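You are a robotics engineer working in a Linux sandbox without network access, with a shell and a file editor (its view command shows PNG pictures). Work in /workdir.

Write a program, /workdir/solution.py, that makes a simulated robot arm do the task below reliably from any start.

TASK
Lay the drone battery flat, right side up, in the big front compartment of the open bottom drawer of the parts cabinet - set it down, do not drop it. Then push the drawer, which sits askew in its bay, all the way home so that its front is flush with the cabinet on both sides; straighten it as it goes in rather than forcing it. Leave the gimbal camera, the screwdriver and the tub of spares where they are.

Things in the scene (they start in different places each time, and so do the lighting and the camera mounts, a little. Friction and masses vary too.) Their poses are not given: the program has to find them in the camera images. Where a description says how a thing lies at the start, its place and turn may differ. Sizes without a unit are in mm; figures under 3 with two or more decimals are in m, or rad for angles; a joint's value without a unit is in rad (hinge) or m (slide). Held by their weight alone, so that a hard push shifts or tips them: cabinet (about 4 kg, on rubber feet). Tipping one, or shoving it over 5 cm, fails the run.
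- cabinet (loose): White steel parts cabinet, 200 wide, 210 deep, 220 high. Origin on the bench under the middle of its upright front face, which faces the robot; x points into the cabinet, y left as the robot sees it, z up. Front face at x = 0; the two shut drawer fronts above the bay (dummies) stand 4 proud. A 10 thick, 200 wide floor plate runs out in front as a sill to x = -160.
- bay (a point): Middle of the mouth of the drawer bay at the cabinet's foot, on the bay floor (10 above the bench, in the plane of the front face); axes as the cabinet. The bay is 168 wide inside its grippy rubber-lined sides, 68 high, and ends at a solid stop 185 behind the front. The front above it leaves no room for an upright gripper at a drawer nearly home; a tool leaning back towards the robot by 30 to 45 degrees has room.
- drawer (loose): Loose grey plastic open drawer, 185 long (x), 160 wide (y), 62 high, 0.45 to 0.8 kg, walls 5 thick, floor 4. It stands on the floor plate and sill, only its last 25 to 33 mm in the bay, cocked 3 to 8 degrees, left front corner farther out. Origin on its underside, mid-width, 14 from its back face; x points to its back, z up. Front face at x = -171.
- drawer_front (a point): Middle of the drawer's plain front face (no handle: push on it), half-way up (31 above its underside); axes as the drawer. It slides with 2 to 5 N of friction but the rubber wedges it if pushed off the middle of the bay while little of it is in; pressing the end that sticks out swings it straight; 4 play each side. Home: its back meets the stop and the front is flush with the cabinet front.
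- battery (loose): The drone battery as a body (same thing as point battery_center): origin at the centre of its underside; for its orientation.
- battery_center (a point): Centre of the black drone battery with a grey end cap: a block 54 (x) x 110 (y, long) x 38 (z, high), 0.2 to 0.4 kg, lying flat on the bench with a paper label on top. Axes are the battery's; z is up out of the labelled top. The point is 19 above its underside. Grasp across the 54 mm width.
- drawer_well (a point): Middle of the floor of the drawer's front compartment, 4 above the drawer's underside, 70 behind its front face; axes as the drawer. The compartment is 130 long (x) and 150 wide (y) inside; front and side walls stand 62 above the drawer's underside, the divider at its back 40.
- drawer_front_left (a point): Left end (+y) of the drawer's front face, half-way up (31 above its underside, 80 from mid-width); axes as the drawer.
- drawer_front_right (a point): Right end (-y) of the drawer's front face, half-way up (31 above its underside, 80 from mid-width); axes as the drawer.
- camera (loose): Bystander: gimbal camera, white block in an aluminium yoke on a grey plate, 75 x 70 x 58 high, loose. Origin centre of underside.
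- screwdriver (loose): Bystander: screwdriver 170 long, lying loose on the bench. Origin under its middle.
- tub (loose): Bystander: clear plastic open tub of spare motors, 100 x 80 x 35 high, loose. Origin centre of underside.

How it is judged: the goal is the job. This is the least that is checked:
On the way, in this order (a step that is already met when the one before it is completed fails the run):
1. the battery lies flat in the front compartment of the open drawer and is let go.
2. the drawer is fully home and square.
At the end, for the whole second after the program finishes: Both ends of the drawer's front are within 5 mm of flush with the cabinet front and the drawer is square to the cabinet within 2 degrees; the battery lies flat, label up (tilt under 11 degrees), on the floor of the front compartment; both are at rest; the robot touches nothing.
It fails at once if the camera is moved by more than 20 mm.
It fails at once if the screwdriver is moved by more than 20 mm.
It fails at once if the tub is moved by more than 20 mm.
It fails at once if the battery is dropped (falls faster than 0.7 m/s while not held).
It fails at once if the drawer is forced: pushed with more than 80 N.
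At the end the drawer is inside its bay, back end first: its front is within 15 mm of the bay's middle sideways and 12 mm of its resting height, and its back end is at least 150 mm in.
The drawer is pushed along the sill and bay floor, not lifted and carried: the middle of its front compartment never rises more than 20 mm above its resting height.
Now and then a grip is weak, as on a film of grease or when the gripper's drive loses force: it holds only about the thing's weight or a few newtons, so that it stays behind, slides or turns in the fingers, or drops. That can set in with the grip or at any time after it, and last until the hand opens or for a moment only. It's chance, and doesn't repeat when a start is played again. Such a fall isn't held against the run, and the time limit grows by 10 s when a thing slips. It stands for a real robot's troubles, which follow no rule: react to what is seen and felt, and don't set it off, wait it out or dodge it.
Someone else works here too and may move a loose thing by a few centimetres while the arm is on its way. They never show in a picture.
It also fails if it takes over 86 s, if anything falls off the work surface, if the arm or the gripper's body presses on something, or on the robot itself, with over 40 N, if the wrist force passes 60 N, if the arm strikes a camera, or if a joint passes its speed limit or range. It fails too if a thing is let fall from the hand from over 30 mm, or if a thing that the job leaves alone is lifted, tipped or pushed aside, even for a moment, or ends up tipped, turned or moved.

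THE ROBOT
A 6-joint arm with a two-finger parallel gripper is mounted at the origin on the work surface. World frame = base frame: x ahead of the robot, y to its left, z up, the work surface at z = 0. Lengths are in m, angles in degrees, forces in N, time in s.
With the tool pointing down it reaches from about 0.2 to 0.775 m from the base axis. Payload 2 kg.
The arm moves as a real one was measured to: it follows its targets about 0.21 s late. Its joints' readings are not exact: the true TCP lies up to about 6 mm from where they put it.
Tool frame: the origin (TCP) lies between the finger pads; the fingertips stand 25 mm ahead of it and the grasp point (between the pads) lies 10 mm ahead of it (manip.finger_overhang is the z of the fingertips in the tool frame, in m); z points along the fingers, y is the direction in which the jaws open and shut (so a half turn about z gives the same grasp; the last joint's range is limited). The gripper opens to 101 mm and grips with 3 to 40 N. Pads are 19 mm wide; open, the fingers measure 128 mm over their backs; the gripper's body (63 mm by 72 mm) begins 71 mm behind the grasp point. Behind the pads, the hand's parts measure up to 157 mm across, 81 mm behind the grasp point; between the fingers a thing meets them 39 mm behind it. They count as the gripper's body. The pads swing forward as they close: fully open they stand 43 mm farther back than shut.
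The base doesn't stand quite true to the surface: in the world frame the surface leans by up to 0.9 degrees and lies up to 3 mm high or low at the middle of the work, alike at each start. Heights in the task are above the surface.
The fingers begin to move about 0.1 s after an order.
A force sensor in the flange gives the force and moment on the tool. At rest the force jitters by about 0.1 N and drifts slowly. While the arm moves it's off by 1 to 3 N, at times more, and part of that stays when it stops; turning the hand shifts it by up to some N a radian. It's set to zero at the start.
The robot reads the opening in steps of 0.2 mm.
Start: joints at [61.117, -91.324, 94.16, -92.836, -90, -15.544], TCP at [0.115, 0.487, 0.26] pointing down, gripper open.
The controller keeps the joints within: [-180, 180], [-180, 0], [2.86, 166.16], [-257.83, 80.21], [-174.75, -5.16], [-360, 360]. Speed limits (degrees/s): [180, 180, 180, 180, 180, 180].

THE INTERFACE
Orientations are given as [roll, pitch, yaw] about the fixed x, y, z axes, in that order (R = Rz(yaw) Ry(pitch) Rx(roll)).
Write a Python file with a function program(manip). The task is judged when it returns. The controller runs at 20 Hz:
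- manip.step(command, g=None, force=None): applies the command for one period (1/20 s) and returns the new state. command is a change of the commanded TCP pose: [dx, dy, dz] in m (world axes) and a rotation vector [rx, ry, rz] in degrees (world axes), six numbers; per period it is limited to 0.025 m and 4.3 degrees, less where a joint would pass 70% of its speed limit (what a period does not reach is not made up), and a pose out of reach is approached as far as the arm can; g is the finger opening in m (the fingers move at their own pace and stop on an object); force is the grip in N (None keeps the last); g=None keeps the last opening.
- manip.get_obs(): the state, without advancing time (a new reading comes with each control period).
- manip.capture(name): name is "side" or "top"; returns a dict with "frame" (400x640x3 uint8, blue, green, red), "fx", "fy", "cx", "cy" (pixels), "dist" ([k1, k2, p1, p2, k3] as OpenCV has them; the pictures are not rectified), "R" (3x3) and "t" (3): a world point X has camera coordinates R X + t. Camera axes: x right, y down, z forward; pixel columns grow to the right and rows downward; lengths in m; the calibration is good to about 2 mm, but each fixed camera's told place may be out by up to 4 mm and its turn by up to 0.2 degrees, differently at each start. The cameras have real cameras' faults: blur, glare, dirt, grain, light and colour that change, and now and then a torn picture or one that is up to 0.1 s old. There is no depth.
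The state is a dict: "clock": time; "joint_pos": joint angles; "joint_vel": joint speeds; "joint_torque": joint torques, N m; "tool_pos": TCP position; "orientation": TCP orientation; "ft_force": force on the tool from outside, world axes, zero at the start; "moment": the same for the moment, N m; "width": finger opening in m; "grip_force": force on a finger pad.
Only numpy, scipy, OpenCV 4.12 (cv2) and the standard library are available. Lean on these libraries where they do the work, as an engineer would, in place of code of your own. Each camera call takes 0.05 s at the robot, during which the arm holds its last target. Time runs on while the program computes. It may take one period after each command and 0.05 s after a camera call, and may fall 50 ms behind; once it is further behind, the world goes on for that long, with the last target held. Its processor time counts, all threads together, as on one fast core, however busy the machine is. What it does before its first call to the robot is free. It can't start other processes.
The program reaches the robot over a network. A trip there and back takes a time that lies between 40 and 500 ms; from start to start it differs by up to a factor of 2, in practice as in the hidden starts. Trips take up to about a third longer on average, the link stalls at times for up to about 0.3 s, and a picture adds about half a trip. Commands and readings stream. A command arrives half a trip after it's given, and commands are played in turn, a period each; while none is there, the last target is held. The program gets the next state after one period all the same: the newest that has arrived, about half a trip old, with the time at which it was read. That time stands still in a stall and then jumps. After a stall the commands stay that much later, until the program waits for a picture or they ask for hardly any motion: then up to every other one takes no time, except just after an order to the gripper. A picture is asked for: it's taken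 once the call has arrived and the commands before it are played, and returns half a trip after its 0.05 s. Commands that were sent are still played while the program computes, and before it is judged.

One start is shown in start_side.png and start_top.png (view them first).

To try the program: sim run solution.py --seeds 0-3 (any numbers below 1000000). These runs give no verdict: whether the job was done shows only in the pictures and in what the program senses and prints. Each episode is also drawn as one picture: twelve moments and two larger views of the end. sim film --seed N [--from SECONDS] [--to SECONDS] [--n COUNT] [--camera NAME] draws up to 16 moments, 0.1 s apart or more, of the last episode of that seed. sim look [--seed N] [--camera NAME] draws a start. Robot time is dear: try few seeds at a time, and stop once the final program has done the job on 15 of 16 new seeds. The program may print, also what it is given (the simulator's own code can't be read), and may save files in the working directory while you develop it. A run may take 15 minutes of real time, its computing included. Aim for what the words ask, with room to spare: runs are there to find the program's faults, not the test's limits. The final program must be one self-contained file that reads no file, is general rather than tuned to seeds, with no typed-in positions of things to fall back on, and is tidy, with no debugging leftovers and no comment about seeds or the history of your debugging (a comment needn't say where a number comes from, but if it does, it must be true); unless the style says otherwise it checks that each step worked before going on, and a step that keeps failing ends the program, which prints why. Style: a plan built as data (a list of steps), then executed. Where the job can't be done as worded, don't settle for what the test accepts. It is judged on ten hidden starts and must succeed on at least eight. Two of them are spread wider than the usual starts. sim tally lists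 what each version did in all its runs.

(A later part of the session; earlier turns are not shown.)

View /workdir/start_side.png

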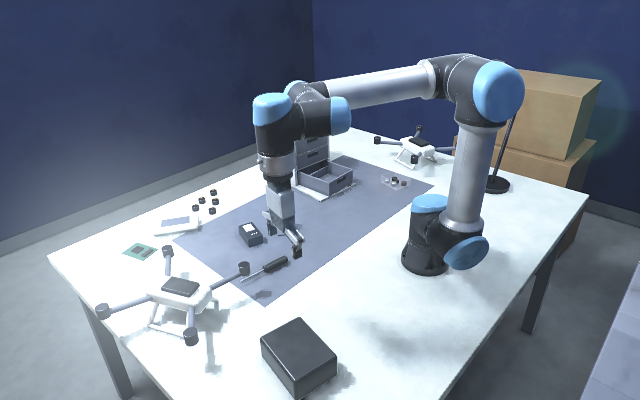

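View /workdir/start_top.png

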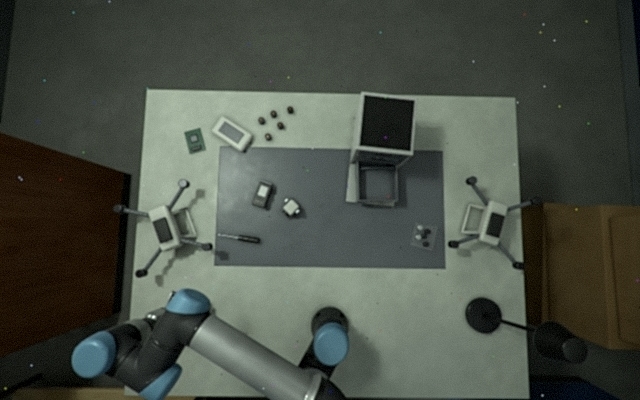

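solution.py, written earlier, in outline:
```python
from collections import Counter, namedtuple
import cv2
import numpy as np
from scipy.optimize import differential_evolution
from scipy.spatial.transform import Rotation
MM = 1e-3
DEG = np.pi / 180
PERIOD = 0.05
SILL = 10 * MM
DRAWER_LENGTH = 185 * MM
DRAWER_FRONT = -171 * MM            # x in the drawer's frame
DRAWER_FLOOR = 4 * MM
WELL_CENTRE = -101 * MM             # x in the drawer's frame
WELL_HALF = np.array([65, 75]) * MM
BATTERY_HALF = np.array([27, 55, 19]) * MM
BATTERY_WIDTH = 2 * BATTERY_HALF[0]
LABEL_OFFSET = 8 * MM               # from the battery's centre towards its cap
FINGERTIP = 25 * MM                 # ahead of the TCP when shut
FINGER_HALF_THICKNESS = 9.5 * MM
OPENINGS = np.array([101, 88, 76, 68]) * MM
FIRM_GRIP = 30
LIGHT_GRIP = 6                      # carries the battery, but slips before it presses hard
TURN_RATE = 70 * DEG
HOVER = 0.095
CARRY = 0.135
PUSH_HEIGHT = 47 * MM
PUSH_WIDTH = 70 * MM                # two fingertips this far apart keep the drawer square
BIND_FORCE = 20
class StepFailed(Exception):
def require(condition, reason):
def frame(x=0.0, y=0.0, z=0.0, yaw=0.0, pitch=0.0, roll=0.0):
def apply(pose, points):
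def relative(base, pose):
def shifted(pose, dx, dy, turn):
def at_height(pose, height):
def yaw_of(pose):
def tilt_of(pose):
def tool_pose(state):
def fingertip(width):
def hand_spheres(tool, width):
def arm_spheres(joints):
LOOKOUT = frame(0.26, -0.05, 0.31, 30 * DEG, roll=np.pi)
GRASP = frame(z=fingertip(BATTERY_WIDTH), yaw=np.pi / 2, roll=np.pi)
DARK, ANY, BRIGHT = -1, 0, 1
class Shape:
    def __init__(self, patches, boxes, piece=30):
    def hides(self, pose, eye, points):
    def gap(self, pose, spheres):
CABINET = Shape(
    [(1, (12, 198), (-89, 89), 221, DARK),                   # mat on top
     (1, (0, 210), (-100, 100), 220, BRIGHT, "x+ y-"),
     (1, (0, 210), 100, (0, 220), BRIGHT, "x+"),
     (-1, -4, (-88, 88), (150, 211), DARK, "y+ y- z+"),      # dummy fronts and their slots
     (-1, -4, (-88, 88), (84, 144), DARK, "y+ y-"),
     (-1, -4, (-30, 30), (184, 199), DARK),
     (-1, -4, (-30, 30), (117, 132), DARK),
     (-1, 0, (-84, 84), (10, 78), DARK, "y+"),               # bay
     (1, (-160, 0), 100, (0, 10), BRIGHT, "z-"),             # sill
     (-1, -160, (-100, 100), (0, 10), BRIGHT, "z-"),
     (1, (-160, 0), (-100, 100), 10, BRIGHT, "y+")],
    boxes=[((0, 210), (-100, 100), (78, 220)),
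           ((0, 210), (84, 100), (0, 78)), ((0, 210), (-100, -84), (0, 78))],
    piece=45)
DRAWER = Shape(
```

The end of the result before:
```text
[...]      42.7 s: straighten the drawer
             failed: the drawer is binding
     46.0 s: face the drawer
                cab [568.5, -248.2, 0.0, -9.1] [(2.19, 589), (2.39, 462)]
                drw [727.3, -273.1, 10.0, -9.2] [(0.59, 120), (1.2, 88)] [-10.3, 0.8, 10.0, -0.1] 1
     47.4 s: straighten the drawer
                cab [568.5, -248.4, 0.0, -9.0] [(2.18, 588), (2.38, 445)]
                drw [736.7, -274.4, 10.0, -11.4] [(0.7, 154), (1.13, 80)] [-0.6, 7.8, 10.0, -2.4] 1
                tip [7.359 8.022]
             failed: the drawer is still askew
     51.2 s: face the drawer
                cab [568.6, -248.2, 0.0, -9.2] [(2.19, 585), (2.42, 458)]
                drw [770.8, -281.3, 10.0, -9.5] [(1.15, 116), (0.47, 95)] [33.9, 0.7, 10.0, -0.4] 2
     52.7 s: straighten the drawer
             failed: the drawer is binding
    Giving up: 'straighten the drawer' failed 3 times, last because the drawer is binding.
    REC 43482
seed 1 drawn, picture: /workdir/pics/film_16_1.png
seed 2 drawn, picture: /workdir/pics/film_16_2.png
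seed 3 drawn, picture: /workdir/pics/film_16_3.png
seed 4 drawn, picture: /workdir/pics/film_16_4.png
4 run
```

```bash
cd /workdir; cat > dev/util.py <<'E'
import sys,pickle,time;sys.path.insert(0,'.')
import solution as S
from solution import *
cv2.setNumThreads(1)
def looks(seed):
    log=pickle.load(open(f'data/run{seed}.pkl','rb'));out=[]
    for i,x in enumerate(log):
        if x[0]=='cap' and x[2]=='side': out.append((log[i-1][1],x[1],log[i+1][1]))
    return out
def views(l,shift=(0,0)): return [View(l[0],l[2]),View(l[1],l[2],shift)]
def quiet(): S.DBG=lambda *a:None
def draw(view,frame_,items,box,k=4):
    x0,y0,x1,y1=box
    f=frame_.astype(np.float32);m=np.median(f[y0:y1,x0:x1]);f=np.clip(f*max(1,90/m),0,255)
    f[view.free==0]=f[view.free==0]*[1,.85,1.15]
    im=cv2.resize(np.clip(f,0,255).astype(np.uint8)[y0:y1,x0:x1],None,fx=k,fy=k,interpolation=cv2.INTER_CUBIC)
    for m,pose,col in items:
        eye=pose[:3,:3].T@(view.eye-pose[:3,3]);vis=m.normals@eye>(m.starts*m.normals).sum(1)
        A=((view.project(apply(pose,m.starts))+view.shift-[x0,y0]+.5)*k-.5)*16;B=((view.project(apply(pose,m.ends))+view.shift-[x0,y0]+.5)*k-.5)*16
        for a,b in zip(A[vis],B[vis]): cv2.line(im,tuple((a+.25*(b-a)).astype(int)),tuple((a+.75*(b-a)).astype(int)),col,1,cv2.LINE_AA,4)
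    return im
def around(view,p,w,h):
    u,v=view.project(np.asarray(p)).astype(int);return (u-w//2,v-h//2,u+w//2,v+h//2)
E
cat > dev/t3.py <<'E'
from util import *
quiet()
for i in range(8):
    d=pickle.load(open(f'data/s{i}.pkl','rb'))
    vs=[View(d[2][1],d[2][2]),View(d[5][1],d[5][2])];s=Scene();s.find_cabinet(vs);m=s.matches(CABINET,vs,s.cabinet)
    def sc(x,y,a,p,r,u,v):
        T=s.cabinet@frame(x,y,0,a,p,r);return m[0](T)[0]+m[1](T,np.stack([u,v],-1).reshape(-1,1,2))[0]
    b=differential_evolution(lambda o:-sc(*o),[(-k,k) for k in [.006,.006,.02,.03,.03,2,2]],vectorized=True,updating='deferred',polish=False,rng=0,tol=1e-4,maxiter=150).x
    print(i,np.round(b*[1e3,1e3,57.3,57.3,57.3,1,1],2))
ims=[];F=[];T=[]
for seed,k in ((1,5),(2,6),(3,6),(4,5)):
    L=looks(seed);s=Scene();vs=views(L[k+1]);s.find_cabinet(vs);s.front=frame(0,0,SILL)
    ims.append(np.vstack([draw(v,L[k+1][j]['frame'],[(Match(DRAWER,v,s.drawer,s.fixtures),s.drawer,(0,255,0))],around(v,s.cabinet[:3,3]+[0,0,.05],60,50),8) for j,v in enumerate(vs)]))
    Y,Z=np.meshgrid(np.arange(.12,-.12,-.00025),np.arange(.15,-.02,-.00025))
    for j,A in ((1,F),(0,T)):
        w=vs[j].sample(vs[j].grey,apply(s.cabinet,np.stack([0*Y,Y,Z],-1)));A.append((w-w.mean())/w.std())
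a=cv2.cvtColor(cv2.normalize(np.hstack([np.mean(F,0),np.mean(T,0)]),None,0,255,cv2.NORM_MINMAX).astype(np.uint8),8);a[::40,::4]=(0,255,255);a[::4,::40]=(0,255,255)
cv2.imwrite('pics/a.png',np.vstack([np.hstack(ims),a[:,:1920]]))
E
OMP_NUM_THREADS=1 python3 dev/t3.py
```

View /workdir/pics/a.png

```text
0 [-1.33  0.25 -0.2   0.43 -0.19 -0.   -0.2 ]
1 [-1.23 -0.12 -0.26  0.46 -0.16  0.02 -0.19]
2 [-0.21 -0.1  -0.11  0.08 -0.11 -0.02 -0.02]
3 [-0.49 -0.7  -0.14  0.24 -0.21 -0.13 -0.04]
4 [-2.21 -0.07 -0.31  0.77 -0.11 -0.25 -0.26]
5 [-0.49 -0.24 -0.15  0.24 -0.18  0.02 -0.11]
6 [-0.36  0.1   0.03  0.18 -0.05  0.04 -0.05]
7 [-1.02 -0.93 -0.23  0.35 -0.31 -0.2  -0.12]
```

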